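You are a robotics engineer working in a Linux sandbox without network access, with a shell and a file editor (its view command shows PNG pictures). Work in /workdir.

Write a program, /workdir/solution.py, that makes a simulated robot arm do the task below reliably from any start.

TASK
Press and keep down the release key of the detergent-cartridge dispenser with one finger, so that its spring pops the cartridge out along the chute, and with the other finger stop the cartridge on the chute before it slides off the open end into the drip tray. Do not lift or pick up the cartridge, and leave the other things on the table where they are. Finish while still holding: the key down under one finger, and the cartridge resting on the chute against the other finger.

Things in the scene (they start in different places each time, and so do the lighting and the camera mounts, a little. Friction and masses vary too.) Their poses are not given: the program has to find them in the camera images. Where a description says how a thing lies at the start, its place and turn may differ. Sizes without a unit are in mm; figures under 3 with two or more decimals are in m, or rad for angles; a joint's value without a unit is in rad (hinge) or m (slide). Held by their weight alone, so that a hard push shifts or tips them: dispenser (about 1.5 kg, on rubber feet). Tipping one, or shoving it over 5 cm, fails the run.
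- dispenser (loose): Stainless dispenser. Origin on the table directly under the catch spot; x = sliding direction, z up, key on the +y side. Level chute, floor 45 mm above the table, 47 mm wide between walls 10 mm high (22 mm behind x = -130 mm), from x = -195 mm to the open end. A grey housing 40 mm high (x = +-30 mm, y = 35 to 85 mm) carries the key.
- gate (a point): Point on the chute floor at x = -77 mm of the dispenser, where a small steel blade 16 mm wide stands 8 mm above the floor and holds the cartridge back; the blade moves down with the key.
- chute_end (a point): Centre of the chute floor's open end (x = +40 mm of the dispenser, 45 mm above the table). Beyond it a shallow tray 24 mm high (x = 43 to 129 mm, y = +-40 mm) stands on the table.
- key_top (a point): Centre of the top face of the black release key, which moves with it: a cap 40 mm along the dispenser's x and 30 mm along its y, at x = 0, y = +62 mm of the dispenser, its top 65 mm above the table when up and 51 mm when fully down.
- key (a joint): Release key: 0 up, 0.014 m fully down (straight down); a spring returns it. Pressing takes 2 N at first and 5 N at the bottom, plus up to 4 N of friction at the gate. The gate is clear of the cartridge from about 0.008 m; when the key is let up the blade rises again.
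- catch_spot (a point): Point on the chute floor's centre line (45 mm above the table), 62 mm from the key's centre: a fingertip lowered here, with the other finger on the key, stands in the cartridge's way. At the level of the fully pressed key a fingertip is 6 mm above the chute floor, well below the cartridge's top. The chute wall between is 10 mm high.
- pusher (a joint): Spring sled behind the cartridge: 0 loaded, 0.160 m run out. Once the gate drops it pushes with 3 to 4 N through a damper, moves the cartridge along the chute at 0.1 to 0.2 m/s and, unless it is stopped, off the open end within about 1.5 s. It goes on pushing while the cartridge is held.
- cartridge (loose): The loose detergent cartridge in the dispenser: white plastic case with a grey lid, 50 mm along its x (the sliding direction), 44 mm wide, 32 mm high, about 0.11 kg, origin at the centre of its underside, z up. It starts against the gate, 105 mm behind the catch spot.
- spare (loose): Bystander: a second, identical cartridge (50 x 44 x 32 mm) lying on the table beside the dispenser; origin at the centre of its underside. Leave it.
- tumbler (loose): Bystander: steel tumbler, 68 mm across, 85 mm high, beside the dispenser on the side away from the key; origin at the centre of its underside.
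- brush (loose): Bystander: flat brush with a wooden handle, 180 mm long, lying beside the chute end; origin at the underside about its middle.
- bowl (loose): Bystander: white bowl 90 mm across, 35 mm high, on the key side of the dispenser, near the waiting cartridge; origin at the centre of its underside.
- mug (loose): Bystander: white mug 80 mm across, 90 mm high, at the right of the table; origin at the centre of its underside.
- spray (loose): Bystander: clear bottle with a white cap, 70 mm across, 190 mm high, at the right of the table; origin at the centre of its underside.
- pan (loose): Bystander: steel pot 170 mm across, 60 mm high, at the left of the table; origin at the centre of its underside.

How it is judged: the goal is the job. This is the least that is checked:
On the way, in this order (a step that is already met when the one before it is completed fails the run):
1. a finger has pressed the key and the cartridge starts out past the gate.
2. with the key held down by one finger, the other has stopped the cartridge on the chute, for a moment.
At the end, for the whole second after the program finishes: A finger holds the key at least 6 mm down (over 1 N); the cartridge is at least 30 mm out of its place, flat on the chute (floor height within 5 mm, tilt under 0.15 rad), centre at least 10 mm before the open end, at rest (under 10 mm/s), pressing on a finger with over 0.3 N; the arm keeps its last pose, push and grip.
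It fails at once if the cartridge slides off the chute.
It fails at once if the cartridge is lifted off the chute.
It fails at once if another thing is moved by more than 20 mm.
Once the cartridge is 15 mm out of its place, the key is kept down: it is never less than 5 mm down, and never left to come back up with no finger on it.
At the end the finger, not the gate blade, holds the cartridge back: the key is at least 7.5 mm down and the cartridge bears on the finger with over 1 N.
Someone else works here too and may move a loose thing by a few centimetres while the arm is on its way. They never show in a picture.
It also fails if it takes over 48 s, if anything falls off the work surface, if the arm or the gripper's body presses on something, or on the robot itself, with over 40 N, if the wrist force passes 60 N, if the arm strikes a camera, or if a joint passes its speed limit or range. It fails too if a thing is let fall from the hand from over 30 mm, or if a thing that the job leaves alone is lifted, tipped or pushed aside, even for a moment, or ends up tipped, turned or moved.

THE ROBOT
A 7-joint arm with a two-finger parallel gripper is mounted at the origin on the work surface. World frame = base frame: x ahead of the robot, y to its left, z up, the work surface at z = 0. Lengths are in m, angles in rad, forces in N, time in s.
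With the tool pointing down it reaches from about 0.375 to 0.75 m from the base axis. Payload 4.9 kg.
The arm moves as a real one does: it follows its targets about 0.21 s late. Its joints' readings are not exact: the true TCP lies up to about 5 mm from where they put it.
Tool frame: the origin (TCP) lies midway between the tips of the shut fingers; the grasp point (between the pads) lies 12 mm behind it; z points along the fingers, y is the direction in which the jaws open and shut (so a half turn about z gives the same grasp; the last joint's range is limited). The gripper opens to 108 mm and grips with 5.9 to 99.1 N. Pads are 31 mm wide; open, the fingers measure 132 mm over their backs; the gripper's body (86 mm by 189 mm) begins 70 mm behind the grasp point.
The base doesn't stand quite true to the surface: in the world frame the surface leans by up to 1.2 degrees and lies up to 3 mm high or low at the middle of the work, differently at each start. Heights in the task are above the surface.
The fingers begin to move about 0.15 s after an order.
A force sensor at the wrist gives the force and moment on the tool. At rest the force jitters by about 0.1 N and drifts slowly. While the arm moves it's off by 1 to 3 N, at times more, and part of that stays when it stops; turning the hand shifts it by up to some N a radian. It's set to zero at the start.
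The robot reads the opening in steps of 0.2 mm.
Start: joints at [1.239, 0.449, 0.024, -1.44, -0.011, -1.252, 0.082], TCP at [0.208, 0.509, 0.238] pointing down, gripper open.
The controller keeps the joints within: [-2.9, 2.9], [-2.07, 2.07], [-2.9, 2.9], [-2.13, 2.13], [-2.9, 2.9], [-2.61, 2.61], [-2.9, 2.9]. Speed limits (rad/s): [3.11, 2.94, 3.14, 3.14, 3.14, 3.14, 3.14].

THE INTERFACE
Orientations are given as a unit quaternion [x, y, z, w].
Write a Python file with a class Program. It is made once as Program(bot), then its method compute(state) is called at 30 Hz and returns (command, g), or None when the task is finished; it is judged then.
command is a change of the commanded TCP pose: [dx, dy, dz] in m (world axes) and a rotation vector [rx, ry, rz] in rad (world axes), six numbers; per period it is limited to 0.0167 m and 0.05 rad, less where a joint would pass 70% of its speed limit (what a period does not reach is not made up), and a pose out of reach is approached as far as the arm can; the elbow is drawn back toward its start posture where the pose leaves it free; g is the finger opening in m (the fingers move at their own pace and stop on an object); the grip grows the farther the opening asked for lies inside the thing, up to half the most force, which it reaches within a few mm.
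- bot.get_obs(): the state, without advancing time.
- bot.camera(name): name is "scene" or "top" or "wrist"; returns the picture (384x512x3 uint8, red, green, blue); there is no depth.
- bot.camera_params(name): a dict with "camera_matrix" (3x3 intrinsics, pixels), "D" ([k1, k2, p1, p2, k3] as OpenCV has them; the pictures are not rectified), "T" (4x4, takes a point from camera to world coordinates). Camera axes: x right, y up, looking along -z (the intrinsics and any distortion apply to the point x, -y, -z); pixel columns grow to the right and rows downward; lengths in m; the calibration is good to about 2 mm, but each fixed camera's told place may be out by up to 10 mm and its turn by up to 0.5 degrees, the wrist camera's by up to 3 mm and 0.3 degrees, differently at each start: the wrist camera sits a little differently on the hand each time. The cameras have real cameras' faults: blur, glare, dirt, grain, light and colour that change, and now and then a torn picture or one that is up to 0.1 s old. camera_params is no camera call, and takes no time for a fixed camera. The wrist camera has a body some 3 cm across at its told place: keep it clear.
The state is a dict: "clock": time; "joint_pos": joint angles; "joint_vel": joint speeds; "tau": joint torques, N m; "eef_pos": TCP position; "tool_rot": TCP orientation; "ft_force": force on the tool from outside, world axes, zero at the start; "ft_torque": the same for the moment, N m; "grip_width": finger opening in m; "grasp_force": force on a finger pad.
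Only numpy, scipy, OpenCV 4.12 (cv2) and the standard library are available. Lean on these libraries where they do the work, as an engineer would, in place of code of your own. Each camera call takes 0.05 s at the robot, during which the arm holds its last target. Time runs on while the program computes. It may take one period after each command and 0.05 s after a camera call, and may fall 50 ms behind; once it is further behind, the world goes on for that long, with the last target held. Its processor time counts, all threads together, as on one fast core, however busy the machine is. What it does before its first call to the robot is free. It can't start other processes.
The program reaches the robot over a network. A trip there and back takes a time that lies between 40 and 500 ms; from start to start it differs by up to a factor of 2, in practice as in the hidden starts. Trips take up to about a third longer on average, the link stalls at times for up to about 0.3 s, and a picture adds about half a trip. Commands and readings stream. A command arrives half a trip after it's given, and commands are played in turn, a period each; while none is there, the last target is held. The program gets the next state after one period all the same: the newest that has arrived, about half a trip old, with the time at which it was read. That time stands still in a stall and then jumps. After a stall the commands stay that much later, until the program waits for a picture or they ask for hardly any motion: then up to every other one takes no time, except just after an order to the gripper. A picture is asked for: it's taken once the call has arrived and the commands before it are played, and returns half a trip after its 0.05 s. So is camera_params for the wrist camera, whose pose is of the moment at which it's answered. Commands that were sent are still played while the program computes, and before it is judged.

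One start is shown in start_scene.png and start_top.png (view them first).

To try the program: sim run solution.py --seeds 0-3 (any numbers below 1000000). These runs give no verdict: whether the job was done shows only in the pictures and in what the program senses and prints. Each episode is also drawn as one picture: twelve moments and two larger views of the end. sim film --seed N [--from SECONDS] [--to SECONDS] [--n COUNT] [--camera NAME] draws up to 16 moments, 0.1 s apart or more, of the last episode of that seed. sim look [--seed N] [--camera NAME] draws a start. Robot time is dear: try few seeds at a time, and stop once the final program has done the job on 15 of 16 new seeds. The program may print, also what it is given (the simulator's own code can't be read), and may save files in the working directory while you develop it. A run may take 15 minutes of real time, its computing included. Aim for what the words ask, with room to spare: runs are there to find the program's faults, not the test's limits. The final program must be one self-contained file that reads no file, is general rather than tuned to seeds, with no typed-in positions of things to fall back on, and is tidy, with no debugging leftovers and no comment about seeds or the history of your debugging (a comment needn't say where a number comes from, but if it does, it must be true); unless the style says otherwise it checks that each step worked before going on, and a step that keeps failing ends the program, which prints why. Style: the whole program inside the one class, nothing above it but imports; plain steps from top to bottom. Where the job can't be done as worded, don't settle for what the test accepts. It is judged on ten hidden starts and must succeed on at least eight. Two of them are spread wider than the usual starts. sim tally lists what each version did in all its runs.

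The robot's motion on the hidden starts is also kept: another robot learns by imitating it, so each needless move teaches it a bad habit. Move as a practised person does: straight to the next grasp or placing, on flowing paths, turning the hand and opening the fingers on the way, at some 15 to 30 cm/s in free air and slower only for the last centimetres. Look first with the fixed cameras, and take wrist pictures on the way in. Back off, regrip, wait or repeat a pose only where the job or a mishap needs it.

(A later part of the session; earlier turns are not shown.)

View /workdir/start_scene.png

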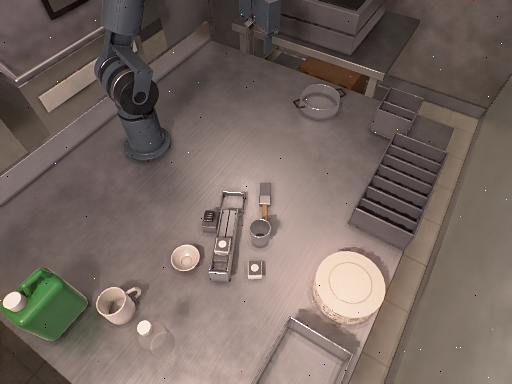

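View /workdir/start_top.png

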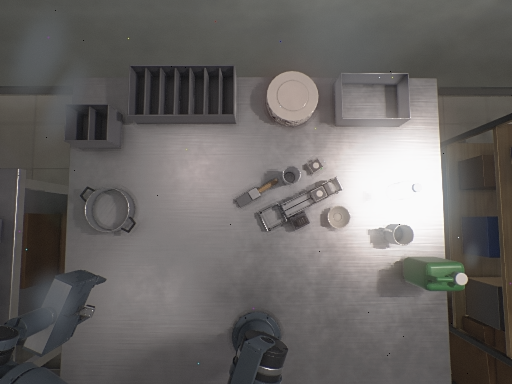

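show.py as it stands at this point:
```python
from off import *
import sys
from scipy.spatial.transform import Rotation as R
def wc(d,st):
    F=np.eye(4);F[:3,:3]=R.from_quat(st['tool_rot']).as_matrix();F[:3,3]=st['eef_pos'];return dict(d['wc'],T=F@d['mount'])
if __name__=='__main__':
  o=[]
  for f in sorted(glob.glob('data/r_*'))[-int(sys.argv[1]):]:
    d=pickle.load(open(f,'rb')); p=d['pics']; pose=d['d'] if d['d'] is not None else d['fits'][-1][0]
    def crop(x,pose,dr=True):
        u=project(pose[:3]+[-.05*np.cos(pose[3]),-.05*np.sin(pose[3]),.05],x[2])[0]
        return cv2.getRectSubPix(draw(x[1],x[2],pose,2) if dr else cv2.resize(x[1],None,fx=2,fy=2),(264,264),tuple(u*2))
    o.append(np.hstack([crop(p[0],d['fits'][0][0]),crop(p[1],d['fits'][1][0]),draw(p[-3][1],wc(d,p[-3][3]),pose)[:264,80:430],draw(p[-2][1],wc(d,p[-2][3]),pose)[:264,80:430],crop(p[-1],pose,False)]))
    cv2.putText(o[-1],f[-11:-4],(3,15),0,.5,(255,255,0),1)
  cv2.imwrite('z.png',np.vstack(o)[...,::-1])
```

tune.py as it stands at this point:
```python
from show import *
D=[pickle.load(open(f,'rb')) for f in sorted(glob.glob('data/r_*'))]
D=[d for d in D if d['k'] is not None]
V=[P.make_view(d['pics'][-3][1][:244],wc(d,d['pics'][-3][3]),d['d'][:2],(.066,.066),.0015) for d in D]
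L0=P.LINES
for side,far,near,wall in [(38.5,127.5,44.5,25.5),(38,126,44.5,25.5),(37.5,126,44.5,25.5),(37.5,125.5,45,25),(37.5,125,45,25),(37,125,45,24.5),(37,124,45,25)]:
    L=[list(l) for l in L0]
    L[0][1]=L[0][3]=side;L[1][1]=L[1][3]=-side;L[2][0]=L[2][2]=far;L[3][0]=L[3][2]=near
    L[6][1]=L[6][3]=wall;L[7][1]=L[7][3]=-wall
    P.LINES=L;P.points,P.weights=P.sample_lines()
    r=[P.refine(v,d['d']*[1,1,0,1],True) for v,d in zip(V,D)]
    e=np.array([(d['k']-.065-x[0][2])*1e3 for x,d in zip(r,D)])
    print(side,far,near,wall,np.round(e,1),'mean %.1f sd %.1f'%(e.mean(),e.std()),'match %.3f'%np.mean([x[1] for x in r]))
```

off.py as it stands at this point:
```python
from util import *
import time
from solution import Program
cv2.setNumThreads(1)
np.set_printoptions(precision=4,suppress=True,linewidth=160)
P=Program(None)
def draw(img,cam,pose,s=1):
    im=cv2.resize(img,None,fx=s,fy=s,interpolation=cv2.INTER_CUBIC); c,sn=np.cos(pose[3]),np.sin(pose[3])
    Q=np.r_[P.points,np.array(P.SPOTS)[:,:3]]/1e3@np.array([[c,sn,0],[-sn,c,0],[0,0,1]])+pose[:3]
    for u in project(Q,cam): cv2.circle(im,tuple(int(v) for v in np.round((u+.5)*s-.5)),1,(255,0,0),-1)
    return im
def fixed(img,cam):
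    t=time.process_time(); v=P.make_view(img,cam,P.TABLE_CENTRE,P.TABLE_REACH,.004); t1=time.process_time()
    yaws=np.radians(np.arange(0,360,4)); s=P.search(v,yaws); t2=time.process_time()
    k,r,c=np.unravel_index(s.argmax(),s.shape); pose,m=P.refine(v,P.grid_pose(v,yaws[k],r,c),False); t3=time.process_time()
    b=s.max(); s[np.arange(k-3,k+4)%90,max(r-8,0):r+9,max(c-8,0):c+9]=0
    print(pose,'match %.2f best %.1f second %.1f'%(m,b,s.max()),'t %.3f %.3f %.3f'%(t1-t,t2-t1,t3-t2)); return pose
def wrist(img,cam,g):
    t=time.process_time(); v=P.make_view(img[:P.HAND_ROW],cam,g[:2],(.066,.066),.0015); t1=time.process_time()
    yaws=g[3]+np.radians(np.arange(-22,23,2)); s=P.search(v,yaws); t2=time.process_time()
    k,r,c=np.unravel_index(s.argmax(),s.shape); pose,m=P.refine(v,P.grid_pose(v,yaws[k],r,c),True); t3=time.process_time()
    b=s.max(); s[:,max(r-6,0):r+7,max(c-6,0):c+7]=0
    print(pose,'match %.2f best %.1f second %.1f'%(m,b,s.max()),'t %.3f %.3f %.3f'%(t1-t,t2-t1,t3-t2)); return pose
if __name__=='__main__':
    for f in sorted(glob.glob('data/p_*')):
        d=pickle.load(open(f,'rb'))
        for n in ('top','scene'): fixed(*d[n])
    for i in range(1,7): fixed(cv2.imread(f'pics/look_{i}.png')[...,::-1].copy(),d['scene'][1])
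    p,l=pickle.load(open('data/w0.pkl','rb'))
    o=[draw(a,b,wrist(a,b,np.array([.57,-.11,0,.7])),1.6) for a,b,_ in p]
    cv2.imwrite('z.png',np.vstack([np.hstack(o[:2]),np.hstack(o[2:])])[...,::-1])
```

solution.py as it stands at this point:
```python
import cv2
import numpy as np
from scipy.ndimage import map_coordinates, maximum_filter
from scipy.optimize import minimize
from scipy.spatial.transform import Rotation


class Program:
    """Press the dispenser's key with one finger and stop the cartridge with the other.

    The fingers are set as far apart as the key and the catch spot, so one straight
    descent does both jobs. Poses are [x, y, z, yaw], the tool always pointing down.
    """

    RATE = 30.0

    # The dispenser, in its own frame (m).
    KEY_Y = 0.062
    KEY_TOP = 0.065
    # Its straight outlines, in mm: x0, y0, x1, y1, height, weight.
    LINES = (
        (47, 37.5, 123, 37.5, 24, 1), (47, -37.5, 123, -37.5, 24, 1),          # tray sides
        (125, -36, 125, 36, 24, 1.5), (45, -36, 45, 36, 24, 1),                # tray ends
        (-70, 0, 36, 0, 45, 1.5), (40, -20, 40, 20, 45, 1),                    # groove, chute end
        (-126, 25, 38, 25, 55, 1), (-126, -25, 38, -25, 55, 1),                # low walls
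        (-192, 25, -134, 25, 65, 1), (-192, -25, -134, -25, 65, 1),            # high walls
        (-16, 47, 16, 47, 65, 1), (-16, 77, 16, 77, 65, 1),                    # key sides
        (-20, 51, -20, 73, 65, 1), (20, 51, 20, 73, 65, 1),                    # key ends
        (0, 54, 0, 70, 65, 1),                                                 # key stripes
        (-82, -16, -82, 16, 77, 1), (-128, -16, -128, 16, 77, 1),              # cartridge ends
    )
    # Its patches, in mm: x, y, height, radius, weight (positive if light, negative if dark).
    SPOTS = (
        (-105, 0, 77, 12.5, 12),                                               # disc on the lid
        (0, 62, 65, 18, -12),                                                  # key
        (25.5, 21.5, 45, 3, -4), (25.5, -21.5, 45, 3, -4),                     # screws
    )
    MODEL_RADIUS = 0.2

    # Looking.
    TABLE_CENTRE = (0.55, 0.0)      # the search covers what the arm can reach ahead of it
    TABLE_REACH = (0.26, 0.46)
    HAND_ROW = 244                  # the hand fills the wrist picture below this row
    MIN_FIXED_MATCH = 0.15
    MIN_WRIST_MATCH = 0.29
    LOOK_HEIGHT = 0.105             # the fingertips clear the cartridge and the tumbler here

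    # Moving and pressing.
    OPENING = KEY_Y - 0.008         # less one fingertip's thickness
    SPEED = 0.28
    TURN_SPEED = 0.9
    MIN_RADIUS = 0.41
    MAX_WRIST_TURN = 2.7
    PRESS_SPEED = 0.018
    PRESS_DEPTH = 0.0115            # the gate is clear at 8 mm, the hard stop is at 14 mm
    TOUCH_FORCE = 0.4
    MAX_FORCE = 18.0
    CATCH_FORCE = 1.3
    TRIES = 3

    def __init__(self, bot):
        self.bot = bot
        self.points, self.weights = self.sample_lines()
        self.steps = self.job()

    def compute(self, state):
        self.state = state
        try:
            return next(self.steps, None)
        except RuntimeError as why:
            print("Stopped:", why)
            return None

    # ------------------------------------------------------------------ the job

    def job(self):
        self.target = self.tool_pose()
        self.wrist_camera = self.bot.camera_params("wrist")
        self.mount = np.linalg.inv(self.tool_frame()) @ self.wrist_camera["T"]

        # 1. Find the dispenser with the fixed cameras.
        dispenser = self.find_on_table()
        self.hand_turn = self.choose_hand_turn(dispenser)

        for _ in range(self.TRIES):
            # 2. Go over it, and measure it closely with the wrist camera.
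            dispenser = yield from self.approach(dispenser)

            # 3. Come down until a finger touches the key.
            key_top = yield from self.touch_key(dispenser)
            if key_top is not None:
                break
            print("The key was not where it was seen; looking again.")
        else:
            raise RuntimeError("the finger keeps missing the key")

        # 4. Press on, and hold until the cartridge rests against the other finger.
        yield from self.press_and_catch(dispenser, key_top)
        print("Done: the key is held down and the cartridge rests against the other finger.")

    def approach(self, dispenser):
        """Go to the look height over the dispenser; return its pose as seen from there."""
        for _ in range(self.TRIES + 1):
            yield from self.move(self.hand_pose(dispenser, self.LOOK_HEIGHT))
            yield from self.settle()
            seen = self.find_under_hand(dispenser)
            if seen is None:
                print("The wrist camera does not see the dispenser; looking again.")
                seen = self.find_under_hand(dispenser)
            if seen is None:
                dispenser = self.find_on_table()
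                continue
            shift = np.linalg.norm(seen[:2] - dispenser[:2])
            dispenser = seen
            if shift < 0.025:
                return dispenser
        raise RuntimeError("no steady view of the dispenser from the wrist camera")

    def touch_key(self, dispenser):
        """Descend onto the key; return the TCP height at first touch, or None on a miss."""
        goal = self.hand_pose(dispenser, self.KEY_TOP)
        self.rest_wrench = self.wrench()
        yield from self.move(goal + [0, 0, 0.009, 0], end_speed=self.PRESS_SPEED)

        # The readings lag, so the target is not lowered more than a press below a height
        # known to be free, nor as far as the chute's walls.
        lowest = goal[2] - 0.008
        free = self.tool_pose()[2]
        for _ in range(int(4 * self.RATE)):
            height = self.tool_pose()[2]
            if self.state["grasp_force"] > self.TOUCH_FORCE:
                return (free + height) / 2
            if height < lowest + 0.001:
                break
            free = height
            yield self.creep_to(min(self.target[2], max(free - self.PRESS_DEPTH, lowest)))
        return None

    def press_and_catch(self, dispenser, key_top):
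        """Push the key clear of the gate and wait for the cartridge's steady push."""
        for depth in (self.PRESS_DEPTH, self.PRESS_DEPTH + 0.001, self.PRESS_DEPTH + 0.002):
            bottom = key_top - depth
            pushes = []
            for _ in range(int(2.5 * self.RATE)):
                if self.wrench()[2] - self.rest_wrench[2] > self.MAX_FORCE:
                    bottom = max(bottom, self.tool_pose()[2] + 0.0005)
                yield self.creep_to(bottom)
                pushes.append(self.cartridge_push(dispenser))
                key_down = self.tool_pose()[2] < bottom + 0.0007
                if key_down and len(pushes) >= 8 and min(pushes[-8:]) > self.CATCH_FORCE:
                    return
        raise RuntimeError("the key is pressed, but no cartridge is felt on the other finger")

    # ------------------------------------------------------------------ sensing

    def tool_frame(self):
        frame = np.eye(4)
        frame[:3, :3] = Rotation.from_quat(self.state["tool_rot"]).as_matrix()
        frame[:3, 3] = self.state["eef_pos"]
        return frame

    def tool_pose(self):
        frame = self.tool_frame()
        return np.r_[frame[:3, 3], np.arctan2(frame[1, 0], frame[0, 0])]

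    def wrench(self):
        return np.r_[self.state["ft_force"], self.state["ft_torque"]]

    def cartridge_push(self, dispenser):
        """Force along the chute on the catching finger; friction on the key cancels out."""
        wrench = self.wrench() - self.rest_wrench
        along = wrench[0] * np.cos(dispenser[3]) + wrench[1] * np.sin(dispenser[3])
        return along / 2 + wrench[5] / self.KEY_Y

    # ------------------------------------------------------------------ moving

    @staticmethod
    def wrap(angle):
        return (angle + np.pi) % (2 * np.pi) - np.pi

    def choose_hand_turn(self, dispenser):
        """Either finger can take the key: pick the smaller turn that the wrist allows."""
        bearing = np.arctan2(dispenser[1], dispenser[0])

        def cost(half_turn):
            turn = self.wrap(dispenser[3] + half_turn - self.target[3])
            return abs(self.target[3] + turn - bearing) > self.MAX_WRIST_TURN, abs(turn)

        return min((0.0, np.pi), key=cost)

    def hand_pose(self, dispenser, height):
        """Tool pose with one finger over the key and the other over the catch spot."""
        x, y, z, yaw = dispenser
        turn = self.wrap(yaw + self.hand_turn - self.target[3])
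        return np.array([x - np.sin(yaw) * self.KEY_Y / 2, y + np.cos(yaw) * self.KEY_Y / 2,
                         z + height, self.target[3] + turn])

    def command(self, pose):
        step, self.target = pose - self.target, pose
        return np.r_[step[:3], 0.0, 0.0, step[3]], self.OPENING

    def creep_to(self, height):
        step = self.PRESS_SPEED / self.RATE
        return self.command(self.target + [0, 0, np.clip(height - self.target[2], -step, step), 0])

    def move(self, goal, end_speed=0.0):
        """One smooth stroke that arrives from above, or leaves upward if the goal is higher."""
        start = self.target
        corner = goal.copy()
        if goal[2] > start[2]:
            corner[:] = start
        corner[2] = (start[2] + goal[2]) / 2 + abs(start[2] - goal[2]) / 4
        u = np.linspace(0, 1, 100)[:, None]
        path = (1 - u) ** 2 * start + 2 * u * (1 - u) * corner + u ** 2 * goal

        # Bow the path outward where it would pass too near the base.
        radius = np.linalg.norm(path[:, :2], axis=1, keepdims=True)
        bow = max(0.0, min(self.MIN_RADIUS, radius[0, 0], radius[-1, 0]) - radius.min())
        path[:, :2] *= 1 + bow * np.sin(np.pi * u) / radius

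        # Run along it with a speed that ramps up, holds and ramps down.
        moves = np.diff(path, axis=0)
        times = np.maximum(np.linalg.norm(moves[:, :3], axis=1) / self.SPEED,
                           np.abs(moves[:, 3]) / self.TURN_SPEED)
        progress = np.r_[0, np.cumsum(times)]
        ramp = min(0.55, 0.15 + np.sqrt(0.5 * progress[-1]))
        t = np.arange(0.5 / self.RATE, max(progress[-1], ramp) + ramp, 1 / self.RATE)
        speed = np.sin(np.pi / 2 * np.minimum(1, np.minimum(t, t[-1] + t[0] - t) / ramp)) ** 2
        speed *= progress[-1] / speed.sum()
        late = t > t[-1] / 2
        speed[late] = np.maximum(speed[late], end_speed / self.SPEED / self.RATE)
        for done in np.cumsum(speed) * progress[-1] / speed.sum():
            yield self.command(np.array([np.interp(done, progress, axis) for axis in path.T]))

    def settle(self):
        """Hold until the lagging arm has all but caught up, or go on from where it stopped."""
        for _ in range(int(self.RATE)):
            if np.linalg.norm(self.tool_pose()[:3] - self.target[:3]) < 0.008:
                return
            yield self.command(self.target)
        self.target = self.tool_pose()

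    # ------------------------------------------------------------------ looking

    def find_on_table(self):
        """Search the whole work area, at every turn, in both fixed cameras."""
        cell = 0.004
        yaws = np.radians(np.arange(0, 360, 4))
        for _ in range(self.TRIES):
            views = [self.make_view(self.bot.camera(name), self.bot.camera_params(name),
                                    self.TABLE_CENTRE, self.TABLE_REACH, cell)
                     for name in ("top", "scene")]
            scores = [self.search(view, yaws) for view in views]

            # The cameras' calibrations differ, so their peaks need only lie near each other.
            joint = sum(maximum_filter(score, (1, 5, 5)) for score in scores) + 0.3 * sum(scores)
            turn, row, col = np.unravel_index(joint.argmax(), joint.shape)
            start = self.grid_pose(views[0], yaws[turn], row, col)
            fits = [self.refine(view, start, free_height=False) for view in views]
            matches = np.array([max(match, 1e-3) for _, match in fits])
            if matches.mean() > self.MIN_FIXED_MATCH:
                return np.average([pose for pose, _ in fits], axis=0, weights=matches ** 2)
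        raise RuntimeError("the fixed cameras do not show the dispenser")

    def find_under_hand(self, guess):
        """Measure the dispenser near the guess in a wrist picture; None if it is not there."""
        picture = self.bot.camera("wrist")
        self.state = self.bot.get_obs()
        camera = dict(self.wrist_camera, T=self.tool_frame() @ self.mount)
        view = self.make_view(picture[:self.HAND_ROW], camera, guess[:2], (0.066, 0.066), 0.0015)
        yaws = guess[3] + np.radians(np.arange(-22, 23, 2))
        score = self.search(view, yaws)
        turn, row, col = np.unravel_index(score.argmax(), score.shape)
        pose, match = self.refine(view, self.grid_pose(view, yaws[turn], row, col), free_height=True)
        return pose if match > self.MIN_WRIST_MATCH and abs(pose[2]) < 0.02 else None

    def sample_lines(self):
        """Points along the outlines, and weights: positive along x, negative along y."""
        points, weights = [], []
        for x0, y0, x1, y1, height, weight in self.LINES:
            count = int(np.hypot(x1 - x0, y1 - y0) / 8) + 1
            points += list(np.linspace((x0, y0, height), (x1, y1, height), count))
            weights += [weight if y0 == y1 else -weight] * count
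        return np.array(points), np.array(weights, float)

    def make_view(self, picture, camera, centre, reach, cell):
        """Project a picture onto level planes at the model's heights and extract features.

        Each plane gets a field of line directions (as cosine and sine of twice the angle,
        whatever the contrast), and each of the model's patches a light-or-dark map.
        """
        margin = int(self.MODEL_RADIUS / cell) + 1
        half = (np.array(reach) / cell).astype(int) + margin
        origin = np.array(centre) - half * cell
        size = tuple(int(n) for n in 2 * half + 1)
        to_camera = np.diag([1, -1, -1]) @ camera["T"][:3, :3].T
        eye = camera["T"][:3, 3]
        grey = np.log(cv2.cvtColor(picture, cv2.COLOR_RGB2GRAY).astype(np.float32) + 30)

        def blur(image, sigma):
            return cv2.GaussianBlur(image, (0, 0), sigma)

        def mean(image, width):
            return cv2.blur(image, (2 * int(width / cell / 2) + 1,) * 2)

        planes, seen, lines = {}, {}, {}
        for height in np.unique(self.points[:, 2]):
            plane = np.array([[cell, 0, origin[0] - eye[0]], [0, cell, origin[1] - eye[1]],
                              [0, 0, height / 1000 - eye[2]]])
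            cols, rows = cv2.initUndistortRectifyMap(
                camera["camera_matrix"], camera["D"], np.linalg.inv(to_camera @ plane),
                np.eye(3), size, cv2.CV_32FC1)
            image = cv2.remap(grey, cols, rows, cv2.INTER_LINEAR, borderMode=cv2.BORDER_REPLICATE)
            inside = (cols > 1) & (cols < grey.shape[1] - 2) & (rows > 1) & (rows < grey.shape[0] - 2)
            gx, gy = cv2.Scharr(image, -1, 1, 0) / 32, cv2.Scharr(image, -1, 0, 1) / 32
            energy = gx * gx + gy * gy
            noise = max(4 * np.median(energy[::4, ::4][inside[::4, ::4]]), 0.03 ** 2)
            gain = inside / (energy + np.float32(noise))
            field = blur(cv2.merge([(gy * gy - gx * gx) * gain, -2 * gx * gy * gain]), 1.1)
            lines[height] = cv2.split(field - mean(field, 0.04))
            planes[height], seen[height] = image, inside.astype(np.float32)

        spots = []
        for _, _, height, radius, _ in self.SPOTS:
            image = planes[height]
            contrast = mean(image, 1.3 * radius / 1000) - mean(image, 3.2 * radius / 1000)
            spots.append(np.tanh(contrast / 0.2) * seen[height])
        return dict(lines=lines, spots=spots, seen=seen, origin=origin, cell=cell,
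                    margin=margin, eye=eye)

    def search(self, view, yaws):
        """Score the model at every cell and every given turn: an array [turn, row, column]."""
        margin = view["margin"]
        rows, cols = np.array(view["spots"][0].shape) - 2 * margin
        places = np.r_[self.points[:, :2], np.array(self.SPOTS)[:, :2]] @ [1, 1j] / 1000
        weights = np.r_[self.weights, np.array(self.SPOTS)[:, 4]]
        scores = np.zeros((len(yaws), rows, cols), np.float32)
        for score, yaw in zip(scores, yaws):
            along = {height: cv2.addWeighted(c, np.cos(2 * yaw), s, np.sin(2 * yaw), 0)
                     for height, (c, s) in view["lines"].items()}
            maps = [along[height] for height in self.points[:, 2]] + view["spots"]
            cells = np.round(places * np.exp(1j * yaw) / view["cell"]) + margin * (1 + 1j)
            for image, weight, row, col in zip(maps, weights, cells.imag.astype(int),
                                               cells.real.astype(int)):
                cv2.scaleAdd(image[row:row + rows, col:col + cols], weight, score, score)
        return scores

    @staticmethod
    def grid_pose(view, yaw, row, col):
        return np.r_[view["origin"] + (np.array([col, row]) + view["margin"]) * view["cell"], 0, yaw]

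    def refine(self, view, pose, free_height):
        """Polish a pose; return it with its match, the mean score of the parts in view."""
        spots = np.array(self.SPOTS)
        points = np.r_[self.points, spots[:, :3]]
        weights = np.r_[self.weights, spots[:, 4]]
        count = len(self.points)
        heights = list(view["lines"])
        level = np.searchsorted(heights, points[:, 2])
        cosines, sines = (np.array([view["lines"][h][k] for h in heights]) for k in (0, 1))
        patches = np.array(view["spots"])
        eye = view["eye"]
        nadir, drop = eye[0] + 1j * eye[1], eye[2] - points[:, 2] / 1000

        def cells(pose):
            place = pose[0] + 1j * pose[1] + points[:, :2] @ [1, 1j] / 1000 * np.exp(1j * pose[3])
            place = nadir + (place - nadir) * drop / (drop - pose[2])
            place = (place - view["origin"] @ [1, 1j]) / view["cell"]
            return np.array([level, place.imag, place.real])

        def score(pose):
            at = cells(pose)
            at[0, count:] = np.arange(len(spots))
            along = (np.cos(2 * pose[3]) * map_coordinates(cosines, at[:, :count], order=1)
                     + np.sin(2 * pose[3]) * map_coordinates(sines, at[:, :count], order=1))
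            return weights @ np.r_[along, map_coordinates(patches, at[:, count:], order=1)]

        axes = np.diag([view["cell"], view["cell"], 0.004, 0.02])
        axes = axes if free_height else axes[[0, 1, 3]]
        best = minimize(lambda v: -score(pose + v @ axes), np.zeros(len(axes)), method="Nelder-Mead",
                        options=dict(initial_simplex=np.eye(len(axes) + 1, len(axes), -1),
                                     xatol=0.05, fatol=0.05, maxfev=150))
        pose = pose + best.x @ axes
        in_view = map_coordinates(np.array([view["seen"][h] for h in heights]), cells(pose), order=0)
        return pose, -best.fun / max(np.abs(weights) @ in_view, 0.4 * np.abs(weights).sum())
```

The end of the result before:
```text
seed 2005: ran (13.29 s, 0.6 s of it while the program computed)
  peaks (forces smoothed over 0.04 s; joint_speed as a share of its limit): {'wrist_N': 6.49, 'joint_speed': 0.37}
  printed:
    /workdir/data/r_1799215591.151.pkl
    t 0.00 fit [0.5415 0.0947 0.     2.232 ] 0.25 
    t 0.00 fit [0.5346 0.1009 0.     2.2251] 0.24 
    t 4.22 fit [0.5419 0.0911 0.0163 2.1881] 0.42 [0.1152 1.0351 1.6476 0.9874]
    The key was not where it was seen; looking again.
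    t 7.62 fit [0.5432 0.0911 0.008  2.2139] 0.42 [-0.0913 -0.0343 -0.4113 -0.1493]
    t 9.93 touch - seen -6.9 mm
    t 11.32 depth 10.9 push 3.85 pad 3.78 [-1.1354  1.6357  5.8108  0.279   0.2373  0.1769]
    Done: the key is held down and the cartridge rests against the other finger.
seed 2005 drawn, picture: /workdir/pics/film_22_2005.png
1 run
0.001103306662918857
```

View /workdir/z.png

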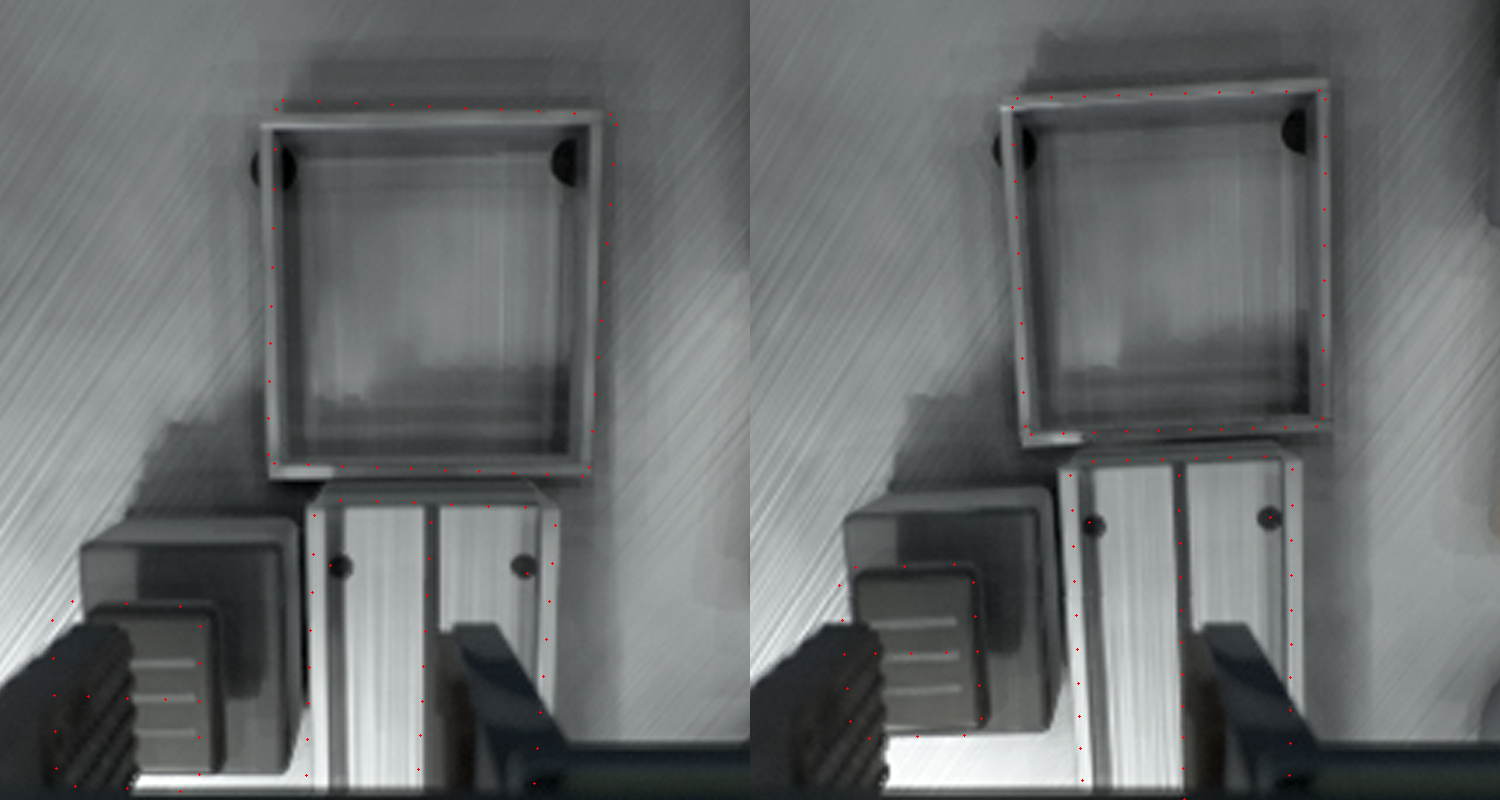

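```bash
cd /workdir; cp solution.py v1.py; python3 - <<'E'
s=open('solution.py').read()
def rep(a,b):
    global s
    assert s.count(a)==1,a
    s=s.replace(a,b)
rep("""    MODEL_RADIUS = 0.2
""","""    # Its narrow strips, in mm: x0, y0, x1, y1, height, width, weight (signed as for patches).
    STRIPS = (
        (50, 38.5, 112, 38.5, 24, 3, 1), (50, -38.5, 112, -38.5, 24, 3, 1),    # tray rim
        (127.5, -32, 127.5, 32, 24, 3, 1), (44.5, -32, 44.5, 32, 24, 3, 0.5),
        (-70, 25.5, 36, 25.5, 55, 4, 0.5), (-70, -25.5, 36, -25.5, 55, 4, 0.5),  # wall tops
        (-70, 0, 36, 0, 45, 3, -1.5),                                          # groove
        (-8, 54, -8, 70, 65, 2, 1), (0, 54, 0, 70, 65, 2, 1), (8, 54, 8, 70, 65, 2, 1),  # stripes
        (25, 21.5, 26, 21.5, 45, 5, -2), (25.5, 21, 25.5, 22, 45, 5, -2),      # screws
        (25, -21.5, 26, -21.5, 45, 5, -2), (25.5, -22, 25.5, -21, 45, 5, -2),
        (-76, -6, -76, 6, 45, 2, -1),                                          # gate slot
    )
    MODEL_RADIUS = 0.2
""")
rep("""        self.steps = self.job()""","""        self.strips, self.strip_weights = self.sample_strips()
        self.steps = self.job()""")
rep("self.refine(view, start, free_height=False)","self.refine(view, start)")
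rep("""        picture = self.bot.camera("wrist")
""","""        picture = self.bot.camera("wrist")[:self.HAND_ROW]
""")
rep("picture[:self.HAND_ROW], camera","picture, camera")
rep("""        pose, match = self.refine(view, self.grid_pose(view, yaws[turn], row, col), free_height=True)
        return pose if match > self.MIN_WRIST_MATCH and abs(pose[2]) < 0.02 else None
""","""        pose, match = self.fit_strips(picture, camera, self.grid_pose(view, yaws[turn], row, col))
        return pose if match > self.MIN_WRIST_MATCH and abs(pose[2]) < 0.02 else None
""")
rep("""    def make_view(self""","""    def sample_strips(self):
        \"\"\"Triples of points (one side, middle, other side) along the strips, and weights.\"\"\"
        triples, weights = [], []
        for x0, y0, x1, y1, height, width, weight in self.STRIPS:
            count = int(np.hypot(x1 - x0, y1 - y0) / 5) + 1
            across = np.outer((-1, 0, 1), (0, width, 0) if y0 == y1 else (width, 0, 0))
            triples += [p + across for p in np.linspace((x0, y0, height), (x1, y1, height), count)]
            weights += [weight] * count
        return np.array(triples) / 1000, np.array(weights, float)

    @staticmethod
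    def log_grey(picture):
        return np.log(cv2.cvtColor(picture, cv2.COLOR_RGB2GRAY).astype(np.float32) + 30)

    def make_view(self""")
rep("grey = np.log(cv2.cvtColor(picture, cv2.COLOR_RGB2GRAY).astype(np.float32) + 30)\n","grey = self.log_grey(picture)\n")
rep("""        def blur(image, sigma):
            return cv2.GaussianBlur(image, (0, 0), sigma)

""","")
rep("""            field = blur(cv2.merge([(gy * gy - gx * gx) * gain, -2 * gx * gy * gain]), 1.1)
""","""            field = cv2.merge([(gy * gy - gx * gx) * gain, -2 * gx * gy * gain])
            field = cv2.GaussianBlur(field, (0, 0), 1.1)
""")
rep("""        return dict(lines=lines, spots=spots, seen=seen, origin=origin, cell=cell,
                    margin=margin, eye=eye)""","""        return dict(lines=lines, spots=spots, origin=origin, cell=cell, margin=margin)""")
s=s[:s.index("    def refine(self")]+'''    @staticmethod
    def climb(score, pose, steps):
        """Maximise a score from a pose, along the given steps; return the pose and its score."""
        simplex = np.eye(len(steps) + 1, len(steps), -1)
        best = minimize(lambda v: -score(pose + v @ steps), simplex[0], method="Nelder-Mead",
                        options=dict(initial_simplex=simplex, xatol=0.05, fatol=0.01, maxfev=120))
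        return pose + best.x @ steps, -best.fun

    def refine(self, view, pose):
        """Improve a pose from the search between its cells; return it with its mean score."""
        spots = np.array(self.SPOTS)
        places = np.r_[self.points[:, :2], spots[:, :2]] @ [1, 1j] / 1000
        weights = np.r_[self.weights, spots[:, 4]]
        count = len(self.points)
        layers = np.r_[np.searchsorted(list(view["lines"]), self.points[:, 2]), range(len(spots))]
        cosines, sines = (np.array(fields) for fields in zip(*view["lines"].values()))
        patches = np.array(view["spots"])

        def score(pose):
            cells = (places * np.exp(1j * pose[3]) + (pose[:2] - view["origin"]) @ [1, 1j]) / view["cell"]
            at = np.array([layers, cells.imag, cells.real])
            along = (np.cos(2 * pose[3]) * map_coordinates(cosines, at[:, :count], order=1)
                     + np.sin(2 * pose[3]) * map_coordinates(sines, at[:, :count], order=1))
            found = np.r_[along, map_coordinates(patches, at[:, count:], order=1)]
            return weights @ found / np.abs(weights).sum()

        return self.climb(score, pose, np.diag([view["cell"], view["cell"], 0, 0.02])[[0, 1, 3]])

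    def fit_strips(self, picture, camera, pose):
        """Fit place, height and turn in a close picture; return them with the mean score.

        A strip counts only where it stands out from both its sides, which a shadow's edge does not.
        """
        grey = cv2.GaussianBlur(self.log_grey(picture), (0, 0), 1.0)
        to_camera = np.diag([1, -1, -1]) @ camera["T"][:3, :3].T
        eye = camera["T"][:3, 3]
        signs, weights = np.sign(self.strip_weights), np.abs(self.strip_weights)

        def contrast(pose):
            world = Rotation.from_rotvec([0, 0, pose[3]]).apply(self.strips.reshape(-1, 3)) + pose[:3]
            pixels = cv2.projectPoints((world - eye) @ to_camera.T, np.zeros(3), np.zeros(3),
                                       camera["camera_matrix"], camera["D"])[0].reshape(-1, 3, 2)
            left, middle, right = signs * map_coordinates(grey, pixels.T[::-1], order=1, cval=np.nan)
            return (np.tanh((middle - left) / 0.15) + np.tanh((middle - right) / 0.15)) / 2

        def score(pose):
            return np.nansum(weights * contrast(pose))

        # Height is varied along the line of sight, so that the model stays in place in the picture.
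        sight = eye - pose[:3] - [0, 0, 0.04]
        rise = np.r_[sight / sight[2], 0]
        steps = np.array([[0.001, 0, 0, 0], [0, 0.001, 0, 0], 0.003 * rise, [0, 0, 0, 0.015]])
        starts = [pose + height * rise + [0, 0, 0, turn]
                  for height in (-0.008, -0.004, 0, 0.004, 0.008) for turn in (-0.02, 0, 0.02)]
        pose, total = self.climb(score, max(starts, key=score), steps)
        return pose, total / max(weights @ np.isfinite(contrast(pose)), 0.5 * weights.sum())
'''
open('solution.py','w').write(s)
E
sed -i 's/P.refine(v,P.grid_pose(v,yaws\[k\],r,c),True)/P.fit_strips(img[:244],cam,P.grid_pose(v,yaws[k],r,c))/; s/r,c),False)/r,c))/; s/^    print(pose/    P.m=m; P.t=t3-t2\n    if not getattr(P,"q",0): print(pose/; s/); return pose$/)\n    return pose/' off.py
cat > tune.py <<'E'
from show import *
P.q=1;rng=np.random.default_rng(0);o=[]
for f in sorted(glob.glob('data/r_*')):
    d=pickle.load(open(f,'rb'))
    for x in [x for x in d['pics'] if x[0]=='wrist'][:-1]:
        r=[];m=[]
        for i in range(5):
            r.append(wrist(x[1],wc(d,x[3]),d['d']+rng.uniform(-1,1,4)*[.03,.03,0,.15]));m.append(P.m)
        r=np.array(r);t=P.t;fm=[]
        for e in ([0,0,0,np.pi],[0,0,0,np.pi/2],[.1,0,0,0],[0,.11,0,0]): wrist(x[1],wc(d,x[3]),d['d']+e);fm.append(P.m)
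        print(f[-11:-4],'touch-seen',np.round((d['k']-.065-r[:,2])*1e3,1),'xy-old',np.round((r.mean(0)-d['d'])[[0,1,3]]*1e3,1),'ptp',np.round(np.ptp(r,axis=0)*1e3,1),'match %.2f false %.2f t %.3f'%(min(m),max(fm),t))
E
python3 tune.py
```

```text
175.476 touch-seen [1.7 1.7 1.7 1.7 1.8] xy-old [ 0.3  2.2 31. ] ptp [0.  0.  0.1 0.2] match 0.81 false 0.35 t 0.024
175.641 touch-seen [-2.8 -2.8 -2.8 -2.8 -2.7] xy-old [ 0.2  0.8 -4.9] ptp [0.  0.  0.1 0.3] match 0.78 false 0.15 t 0.027
175.713 touch-seen [1.3 1.4 1.4 1.4 1.3] xy-old [ 1.7  0.7 23. ] ptp [0.  0.  0.1 0.6] match 0.77 false 0.26 t 0.024
175.849 touch-seen [4.4 4.4 4.5 4.4 4.3] xy-old [-0.1  0.2  5. ] ptp [0.  0.  0.1 0.6] match 0.74 false 0.32 t 0.029
188.778 touch-seen [1.  1.  1.1 1.2 1.1] xy-old [ 0.9  1.3 22.2] ptp [0.  0.  0.2 0.4] match 0.82 false 0.44 t 0.024
453.371 touch-seen [2.9 2.9 2.9 2.9 2.9] xy-old [ 0.9 -1.4 14.3] ptp [0.  0.  0.1 0.5] match 0.86 false 0.66 t 0.018
453.371 touch-seen [5.5 5.9 5.8 5.9 5.9] xy-old [ 0.9  0.1 21.8] ptp [0.  0.1 0.4 0.5] match 0.80 false 0.28 t 0.022
469.318 touch-seen [-0.2 -0.3 -0.3 -8.  -0.3] xy-old [-0.6 -0.8 -4.9] ptp [ 0.8  3.3  7.8 13.4] match 0.81 false 0.51 t 0.031
482.415 touch-seen [0.7 0.6 0.6 0.6 0.7] xy-old [ 1.7  1.1 19. ] ptp [0.  0.  0.1 0.7] match 0.79 false 0.24 t 0.033
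482.415 touch-seen [-2.  -2.1 -2.1 -2.1  0.3] xy-old [-0.   2.1  7.2] ptp [0.1 0.6 2.4 4.4] match 0.65 false 0.17 t 0.026
482.415 touch-seen [-0.2 -0.2 -0.2 -0.3 -0.3] xy-old [ 0.1  0.2 17.8] ptp [0.  0.  0.1 0.7] match 0.78 false 0.43 t 0.032
591.151 touch-seen [0.6 0.6 0.4 0.6 0.6] xy-old [ 2.6  0.6 26.3] ptp [0.  0.  0.2 2.6] match 0.73 false 0.26 t 0.030
591.151 touch-seen [-1.2 -1.2 -1.2 -1.2 -1.2] xy-old [ 1.9  0.2 23.3] ptp [0.  0.  0.  0.7] match 0.74 false 0.18 t 0.033
```

```bash
cd /workdir; python3 - <<'E'
s=open('solution.py').read()
def rep(a,b):
    global s
    assert s.count(a)==1,a
    s=s.replace(a,b)
rep("MIN_WRIST_MATCH = 0.29","MIN_WRIST_MATCH = 0.5")
rep("""        for _ in range(self.TRIES):
            # 2.""","""        for reach in self.FEEL_DEPTHS:
            # 2.""")
rep("self.touch_key(dispenser)","self.touch_key(dispenser, reach)")
rep("def touch_key(self, dispenser):","def touch_key(self, dispenser, reach):")
rep("""        # known to be free, nor as far as the chute's walls.
        lowest = goal[2] - 0.008
""","""        # known to be free.
        lowest = goal[2] - reach
""")
rep("""    TOUCH_FORCE =""","""    FEEL_DEPTHS = (0.008, 0.014, 0.014)  # below the key's seen top; the first spares the walls
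    TOUCH_FORCE =""")
rep("""            cells = (places * np.exp(1j * pose[3]) + (pose[:2] - view["origin"]) @ [1, 1j]) / view["cell"]
""","""            offset = (pose[:2] - view["origin"]) @ [1, 1j]
            cells = (places * np.exp(1j * pose[3]) + offset) / view["cell"]
""")
rep("""        (-70, 25.5, 36, 25.5, 55, 4, 0.5), (-70, -25.5, 36, -25.5, 55, 4, 0.5),  # wall tops
""","""        (-70, 25.5, 36, 25.5, 55, 4, 0.5),                                     # wall tops
        (-70, -25.5, 36, -25.5, 55, 4, 0.5),
""")
rep("""        (-8, 54, -8, 70, 65, 2, 1), (0, 54, 0, 70, 65, 2, 1), (8, 54, 8, 70, 65, 2, 1),  # stripes
""","""        (-8, 54, -8, 70, 65, 2, 1), (0, 54, 0, 70, 65, 2, 1),                  # key stripes
        (8, 54, 8, 70, 65, 2, 1),
""")
rep("# the hand fills the wrist picture below this row","# the wrist picture is cut here, just above the hand's body")
rep("A strip counts only where it stands out from both its sides, which a shadow's edge does not.","A strip scores most where it stands out from both sides, which a shadow's edge does not.")
open('solution.py','w').write(s)
t=open('devtail.py').read()
a=t.index("    def refine");b=t.index("    def press_and")
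t=t[:a]+'''    def refine(s,v,p):
        r=super().refine(v,p); s.fits.append(r); print('fixed',r[0],'%.2f'%r[1]); return r
    def fit_strips(s,*a):
        r=super().fit_strips(*a); s.fits.append(r); print('t %.2f wrist'%s.state['clock'],r[0],'%.2f'%r[1]); return r
'''+t[b:]
open('devtail.py','w').write(t)
E
cat solution.py devtail.py > dev.py; sim run dev.py --seeds 2005 | grep -v drawn; sim run solution.py --seeds 3000-3007 | grep -v drawn
```

```text
seed 2005: ran (9.02 s, 0.53 s of it while the program computed)
  peaks (forces smoothed over 0.04 s; joint_speed as a share of its limit): {'wrist_N': 6.71, 'joint_speed': 0.37}
  printed:
    /workdir/data/r_1799215696.910.pkl
    fixed [0.5415 0.0947 0.     2.232 ] 0.25
    fixed [0.5346 0.1009 0.     2.2251] 0.24
    t 4.22 wrist [0.5459 0.0917 0.0005 2.2399] 0.74
    t 6.01 touch - seen 0.8 mm
    t 7.04 depth 10.9 push 3.23 pad 3.53 [ 0.6491  0.8254  5.5543  0.1532 -0.1006  0.1928]
    Done: the key is held down and the cartridge rests against the other finger.
1 run
seed 3000: ran (8.63 s, 0.39 s of it while the program computed)
  peaks (forces smoothed over 0.04 s; joint_speed as a share of its limit): {'wrist_N': 7.25, 'joint_speed': 0.21}
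  printed:
    Done: the key is held down and the cartridge rests against the other finger.
seed 3001: ran (8.16 s, 0.46 s of it while the program computed)
  peaks (forces smoothed over 0.04 s; joint_speed as a share of its limit): {'wrist_N': 7.01, 'joint_speed': 0.34}
  printed:
    Done: the key is held down and the cartridge rests against the other finger.
seed 3002: ran (8.87 s, 0.38 s of it while the program computed)
  peaks (forces smoothed over 0.04 s; joint_speed as a share of its limit): {'wrist_N': 7.11, 'joint_speed': 0.24}
  printed:
    Done: the key is held down and the cartridge rests against the other finger.
seed 3003: ran (7.81 s, 0.42 s of it while the program computed)
  peaks (forces smoothed over 0.04 s; joint_speed as a share of its limit): {'wrist_N': 6.91, 'joint_speed': 0.33}
  printed:
    Done: the key is held down and the cartridge rests against the other finger.
seed 3004: ran (8.3 s, 0.42 s of it while the program computed)
  peaks (forces smoothed over 0.04 s; joint_speed as a share of its limit): {'wrist_N': 7.34, 'joint_speed': 0.27}
  printed:
    Done: the key is held down and the cartridge rests against the other finger.
seed 3005: ran (8.65 s, 0.41 s of it while the program computed)
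  peaks (forces smoothed over 0.04 s; joint_speed as a share of its limit): {'wrist_N': 8.76, 'joint_speed': 0.3}
  printed:
    Done: the key is held down and the cartridge rests against the other finger.
seed 3006: ran (9.01 s, 0.53 s of it while the program computed)
  peaks (forces smoothed over 0.04 s; joint_speed as a share of its limit): {'wrist_N': 6.89, 'joint_speed': 0.25}
  printed:
    Done: the key is held down and the cartridge rests against the other finger.
seed 3007: ran (7.8 s, 0.47 s of it while the program computed)
  peaks (forces smoothed over 0.04 s; joint_speed as a share of its limit): {'wrist_N': 6.47, 'joint_speed': 0.29}
  printed:
    Done: the key is held down and the cartridge rests against the other finger.
8 run
```

```bash
cd /workdir; sim run solution.py --seeds 3008-3015 | grep -v drawn; sim tally | tail -4; python3 - <<'E'
import cv2,glob,numpy as np
o=[]
for s in range(3000,3016):
    im=cv2.imread(glob.glob(f'pics/film_*_{s}.png')[0])
    a=cv2.resize(im[675+130:675+300,150:430],(200,121)); b=cv2.resize(im[450+60:450+190,1000:1130],(200,200),interpolation=cv2.INTER_CUBIC); c=cv2.resize(im[675+130:675+330,800:1000],(200,200))
    t=np.vstack([a,b,c]); cv2.putText(t,str(s),(3,15),0,.5,(0,255,255),1); o.append(t)
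cv2.imwrite('z.png',np.vstack([np.hstack(o[:8]),np.hstack(o[8:])]))
E
```

View /workdir/z.png

```text
seed 3008: ran (8.64 s, 0.46 s of it while the program computed)
  peaks (forces smoothed over 0.04 s; joint_speed as a share of its limit): {'wrist_N': 6.41, 'joint_speed': 0.34}
  printed:
    Done: the key is held down and the cartridge rests against the other finger.
seed 3009: ran (8.76 s, 0.41 s of it while the program computed)
  peaks (forces smoothed over 0.04 s; joint_speed as a share of its limit): {'wrist_N': 6.99, 'joint_speed': 0.22}
  printed:
    Done: the key is held down and the cartridge rests against the other finger.
seed 3010: ran (8.47 s, 0.54 s of it while the program computed)
  peaks (forces smoothed over 0.04 s; joint_speed as a share of its limit): {'wrist_N': 6.91, 'joint_speed': 0.21}
  printed:
    Done: the key is held down and the cartridge rests against the other finger.
seed 3011: ran (9.08 s, 0.44 s of it while the program computed)
  peaks (forces smoothed over 0.04 s; joint_speed as a share of its limit): {'wrist_N': 7.56, 'joint_speed': 0.27}
  printed:
    The wrist camera does not see the dispenser; looking again.
    Done: the key is held down and the cartridge rests against the other finger.
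seed 3012: ran (8.86 s, 0.42 s of it while the program computed)
  peaks (forces smoothed over 0.04 s; joint_speed as a share of its limit): {'wrist_N': 7.47, 'joint_speed': 0.26}
  printed:
    Done: the key is held down and the cartridge rests against the other finger.
seed 3013: ran (8.48 s, 0.42 s of it while the program computed)
  peaks (forces smoothed over 0.04 s; joint_speed as a share of its limit): {'wrist_N': 7.12, 'joint_speed': 0.21}
  printed:
    Done: the key is held down and the cartridge rests against the other finger.
seed 3014: ran (8.86 s, 0.35 s of it while the program computed)
  peaks (forces smoothed over 0.04 s; joint_speed as a share of its limit): {'wrist_N': 4.87, 'joint_speed': 0.22}
  printed:
    Done: the key is held down and the cartridge rests against the other finger.
seed 3015: ran (9.04 s, 0.49 s of it while the program computed)
  peaks (forces smoothed over 0.04 s; joint_speed as a share of its limit): {'wrist_N': 6.9, 'joint_speed': 0.24}
  printed:
    Done: the key is held down and the cartridge rests against the other finger.
8 run
version 9, solution.py: 8 runs, on seeds 2000-2007; peak wrist force 9 N, highest fall 0 mm, largest shift of a thing to be left alone 0 mm
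version 10, dev.py: 1 runs, on seeds 2005; peak wrist force 6 N, highest fall 0 mm, largest shift of a thing to be left alone 0 mm
version 11, dev.py: 1 runs, on seeds 2005; peak wrist force 7 N, highest fall 0 mm, largest shift of a thing to be left alone 0 mm
version 12, solution.py as it stands: 16 runs, on seeds 3000-3015; peak wrist force 9 N, highest fall 0 mm, largest shift of a thing to be left alone 0 mm
```

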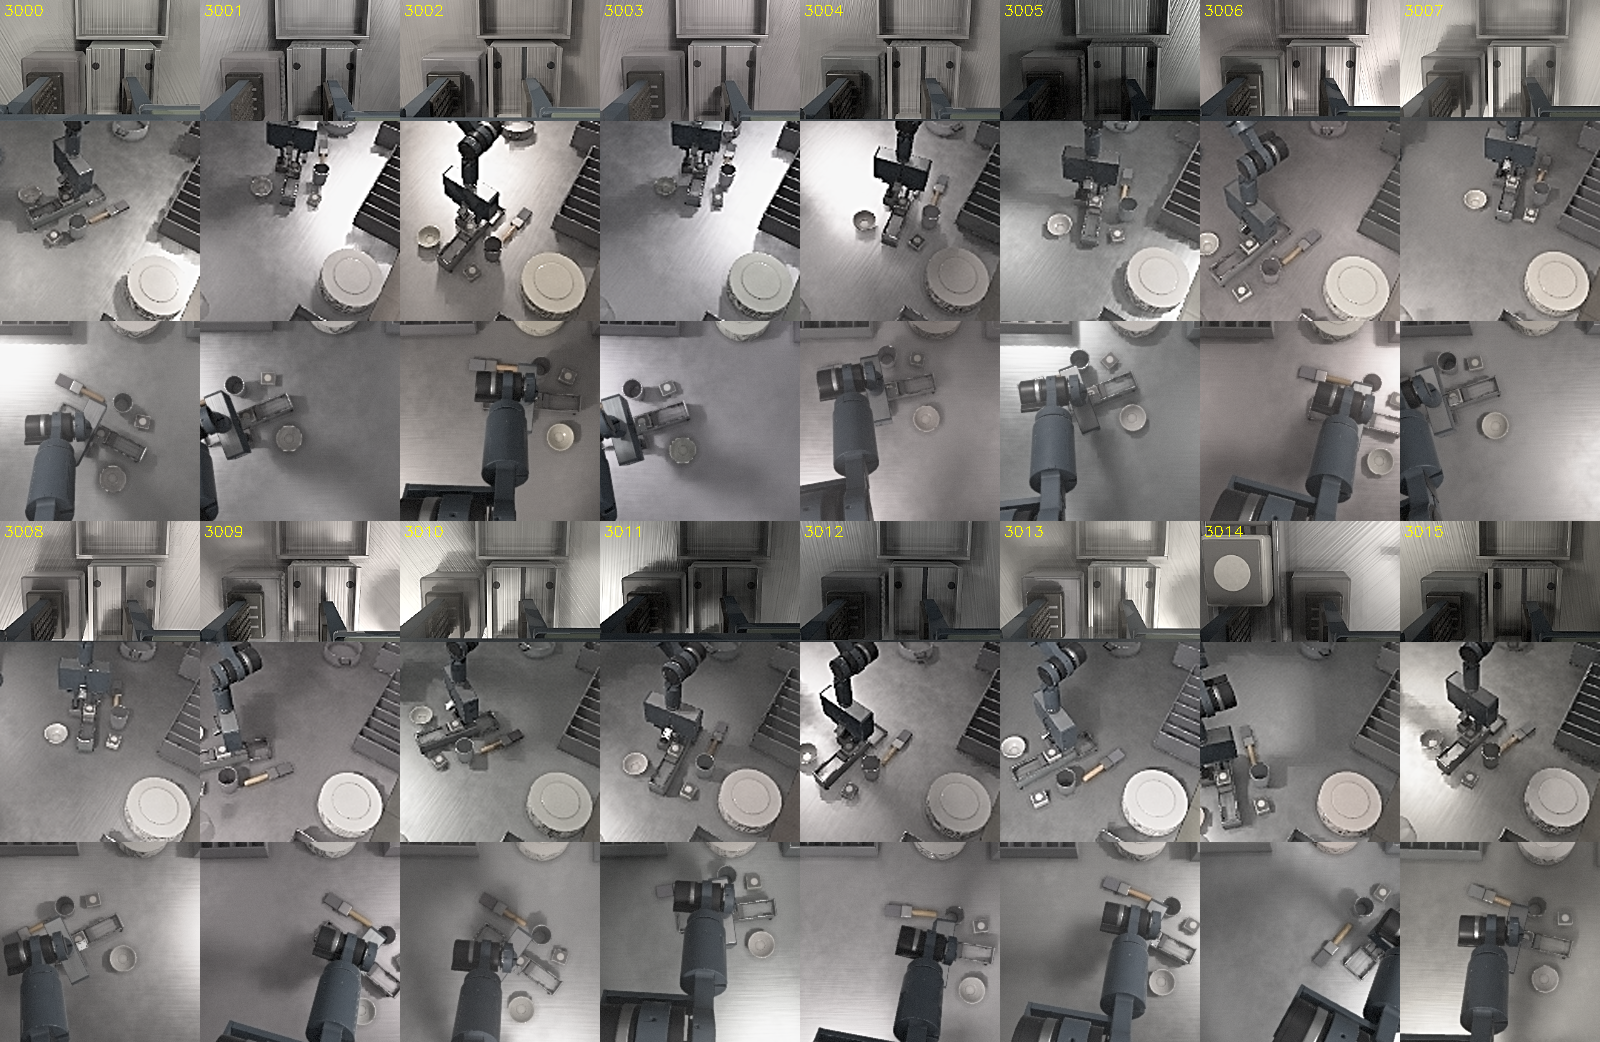

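```bash
cd /workdir; cat > dark.py <<'E'
from show import *
P.q=1;rng=np.random.default_rng(0)
X=[(d,[x for x in d['pics'] if x[0]=='wrist'][-2]) for d in (pickle.load(open(f,'rb')) for f in sorted(glob.glob('data/r_*')))]
def tear(i): i=i.copy(); i[150:]=np.roll(i[150:],12,1); return i
for n,fn in dict(half=lambda i:i*.5,quarter=lambda i:i*.25,bright=lambda i:i*1.9,blur=lambda i:cv2.GaussianBlur(i,(0,0),1.5),noisy=lambda i:i*.5+rng.normal(0,7,i.shape),torn=tear).items():
    m=[];e=[]
    for d,x in X:
        a=wrist(x[1],wc(d,x[3]),d['d']); b=wrist(np.clip(fn(x[1].astype(np.float32)),0,255).astype(np.uint8),wc(d,x[3]),d['d']); m.append(P.m); e.append(np.abs(a-b)[:3]*1e3)
    print(n,np.round(m,2),'max err mm',np.round(np.max(e,0),1))
E
python3 dark.py; sim film --seed 3011 --from 4 --to 5.6 --n 4 --camera wrist; python3 -m pyflakes solution.py 2>&1 | head -3
```

```text
half [0.77 0.76 0.74 0.72 0.79 0.77 0.81 0.73 0.71 0.7 ] max err mm [0.2 0.1 0.4]
quarter [0.7  0.71 0.68 0.66 0.71 0.72 0.74 0.63 0.65 0.64] max err mm [0.4 0.4 1.1]
bright [0.79 0.72 0.66 0.67 0.83 0.76 0.86 0.79 0.75 0.74] max err mm [0.3 0.2 1.9]
blur [0.65 0.65 0.64 0.61 0.7  0.67 0.73 0.63 0.62 0.62] max err mm [0.3 0.4 1.3]
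noisy [0.78 0.76 0.74 0.73 0.78 0.77 0.81 0.72 0.71 0.71] max err mm [0.4 0.2 0.5]
torn [0.68 0.69 0.6  0.59 0.61 0.63 0.35 0.63 0.57 0.58] max err mm [9.7 6.5 2.8]
picture: /workdir/pics/part_1_3011.png
```

View /workdir/pics/part_1_3011.png

```bash
cd /workdir; mkdir -p scratch; mv probe*.py dev*.py v1.py off.py show.py tune.py false.py dark.py prof.py meas.py util.py m.png z.png looks data scratch/; rm -rf __pycache__; ls; sim tally | tail -1
```

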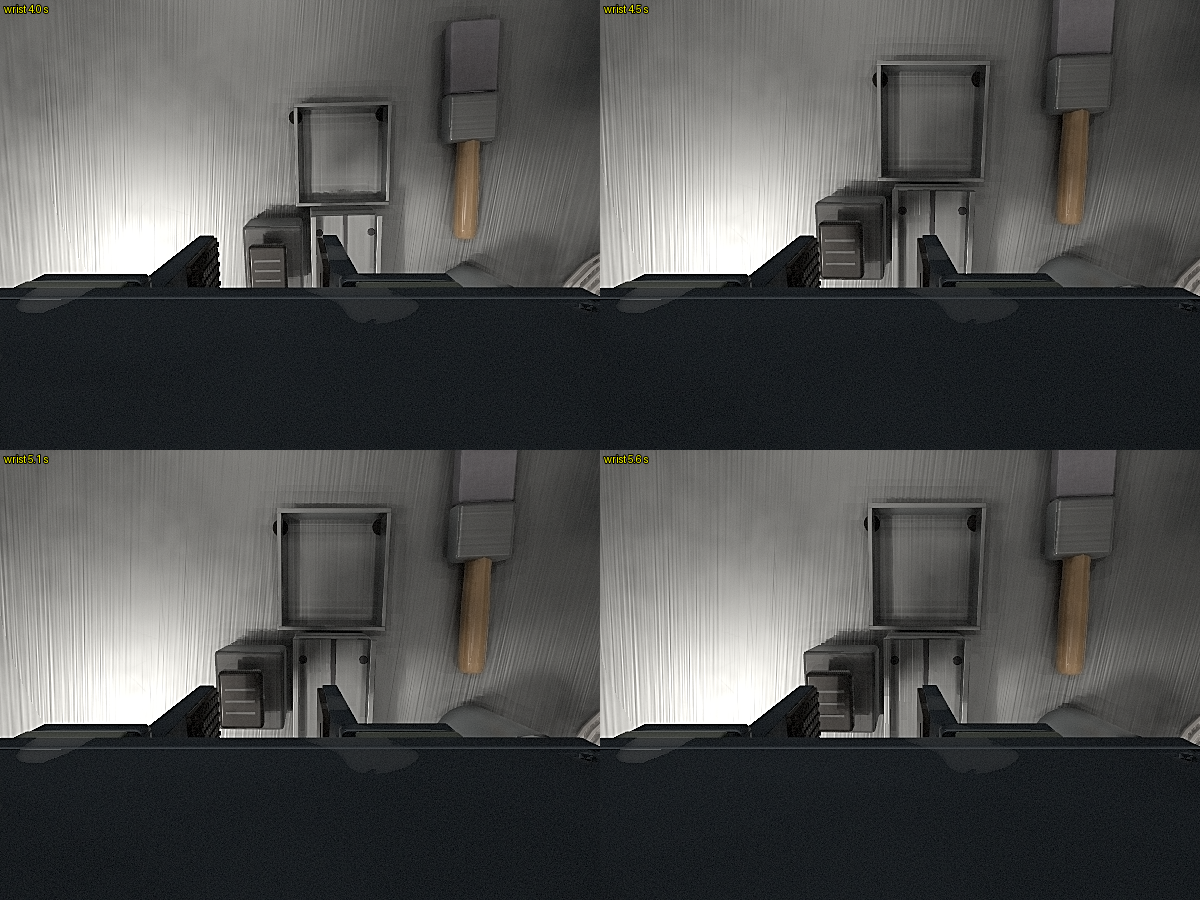

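```text
pics
scratch
solution.py
start_scene.png
start_top.png
version 12, solution.py as it stands: 16 runs, on seeds 3000-3015; peak wrist force 9 N, highest fall 0 mm, largest shift of a thing to be left alone 0 mm
```

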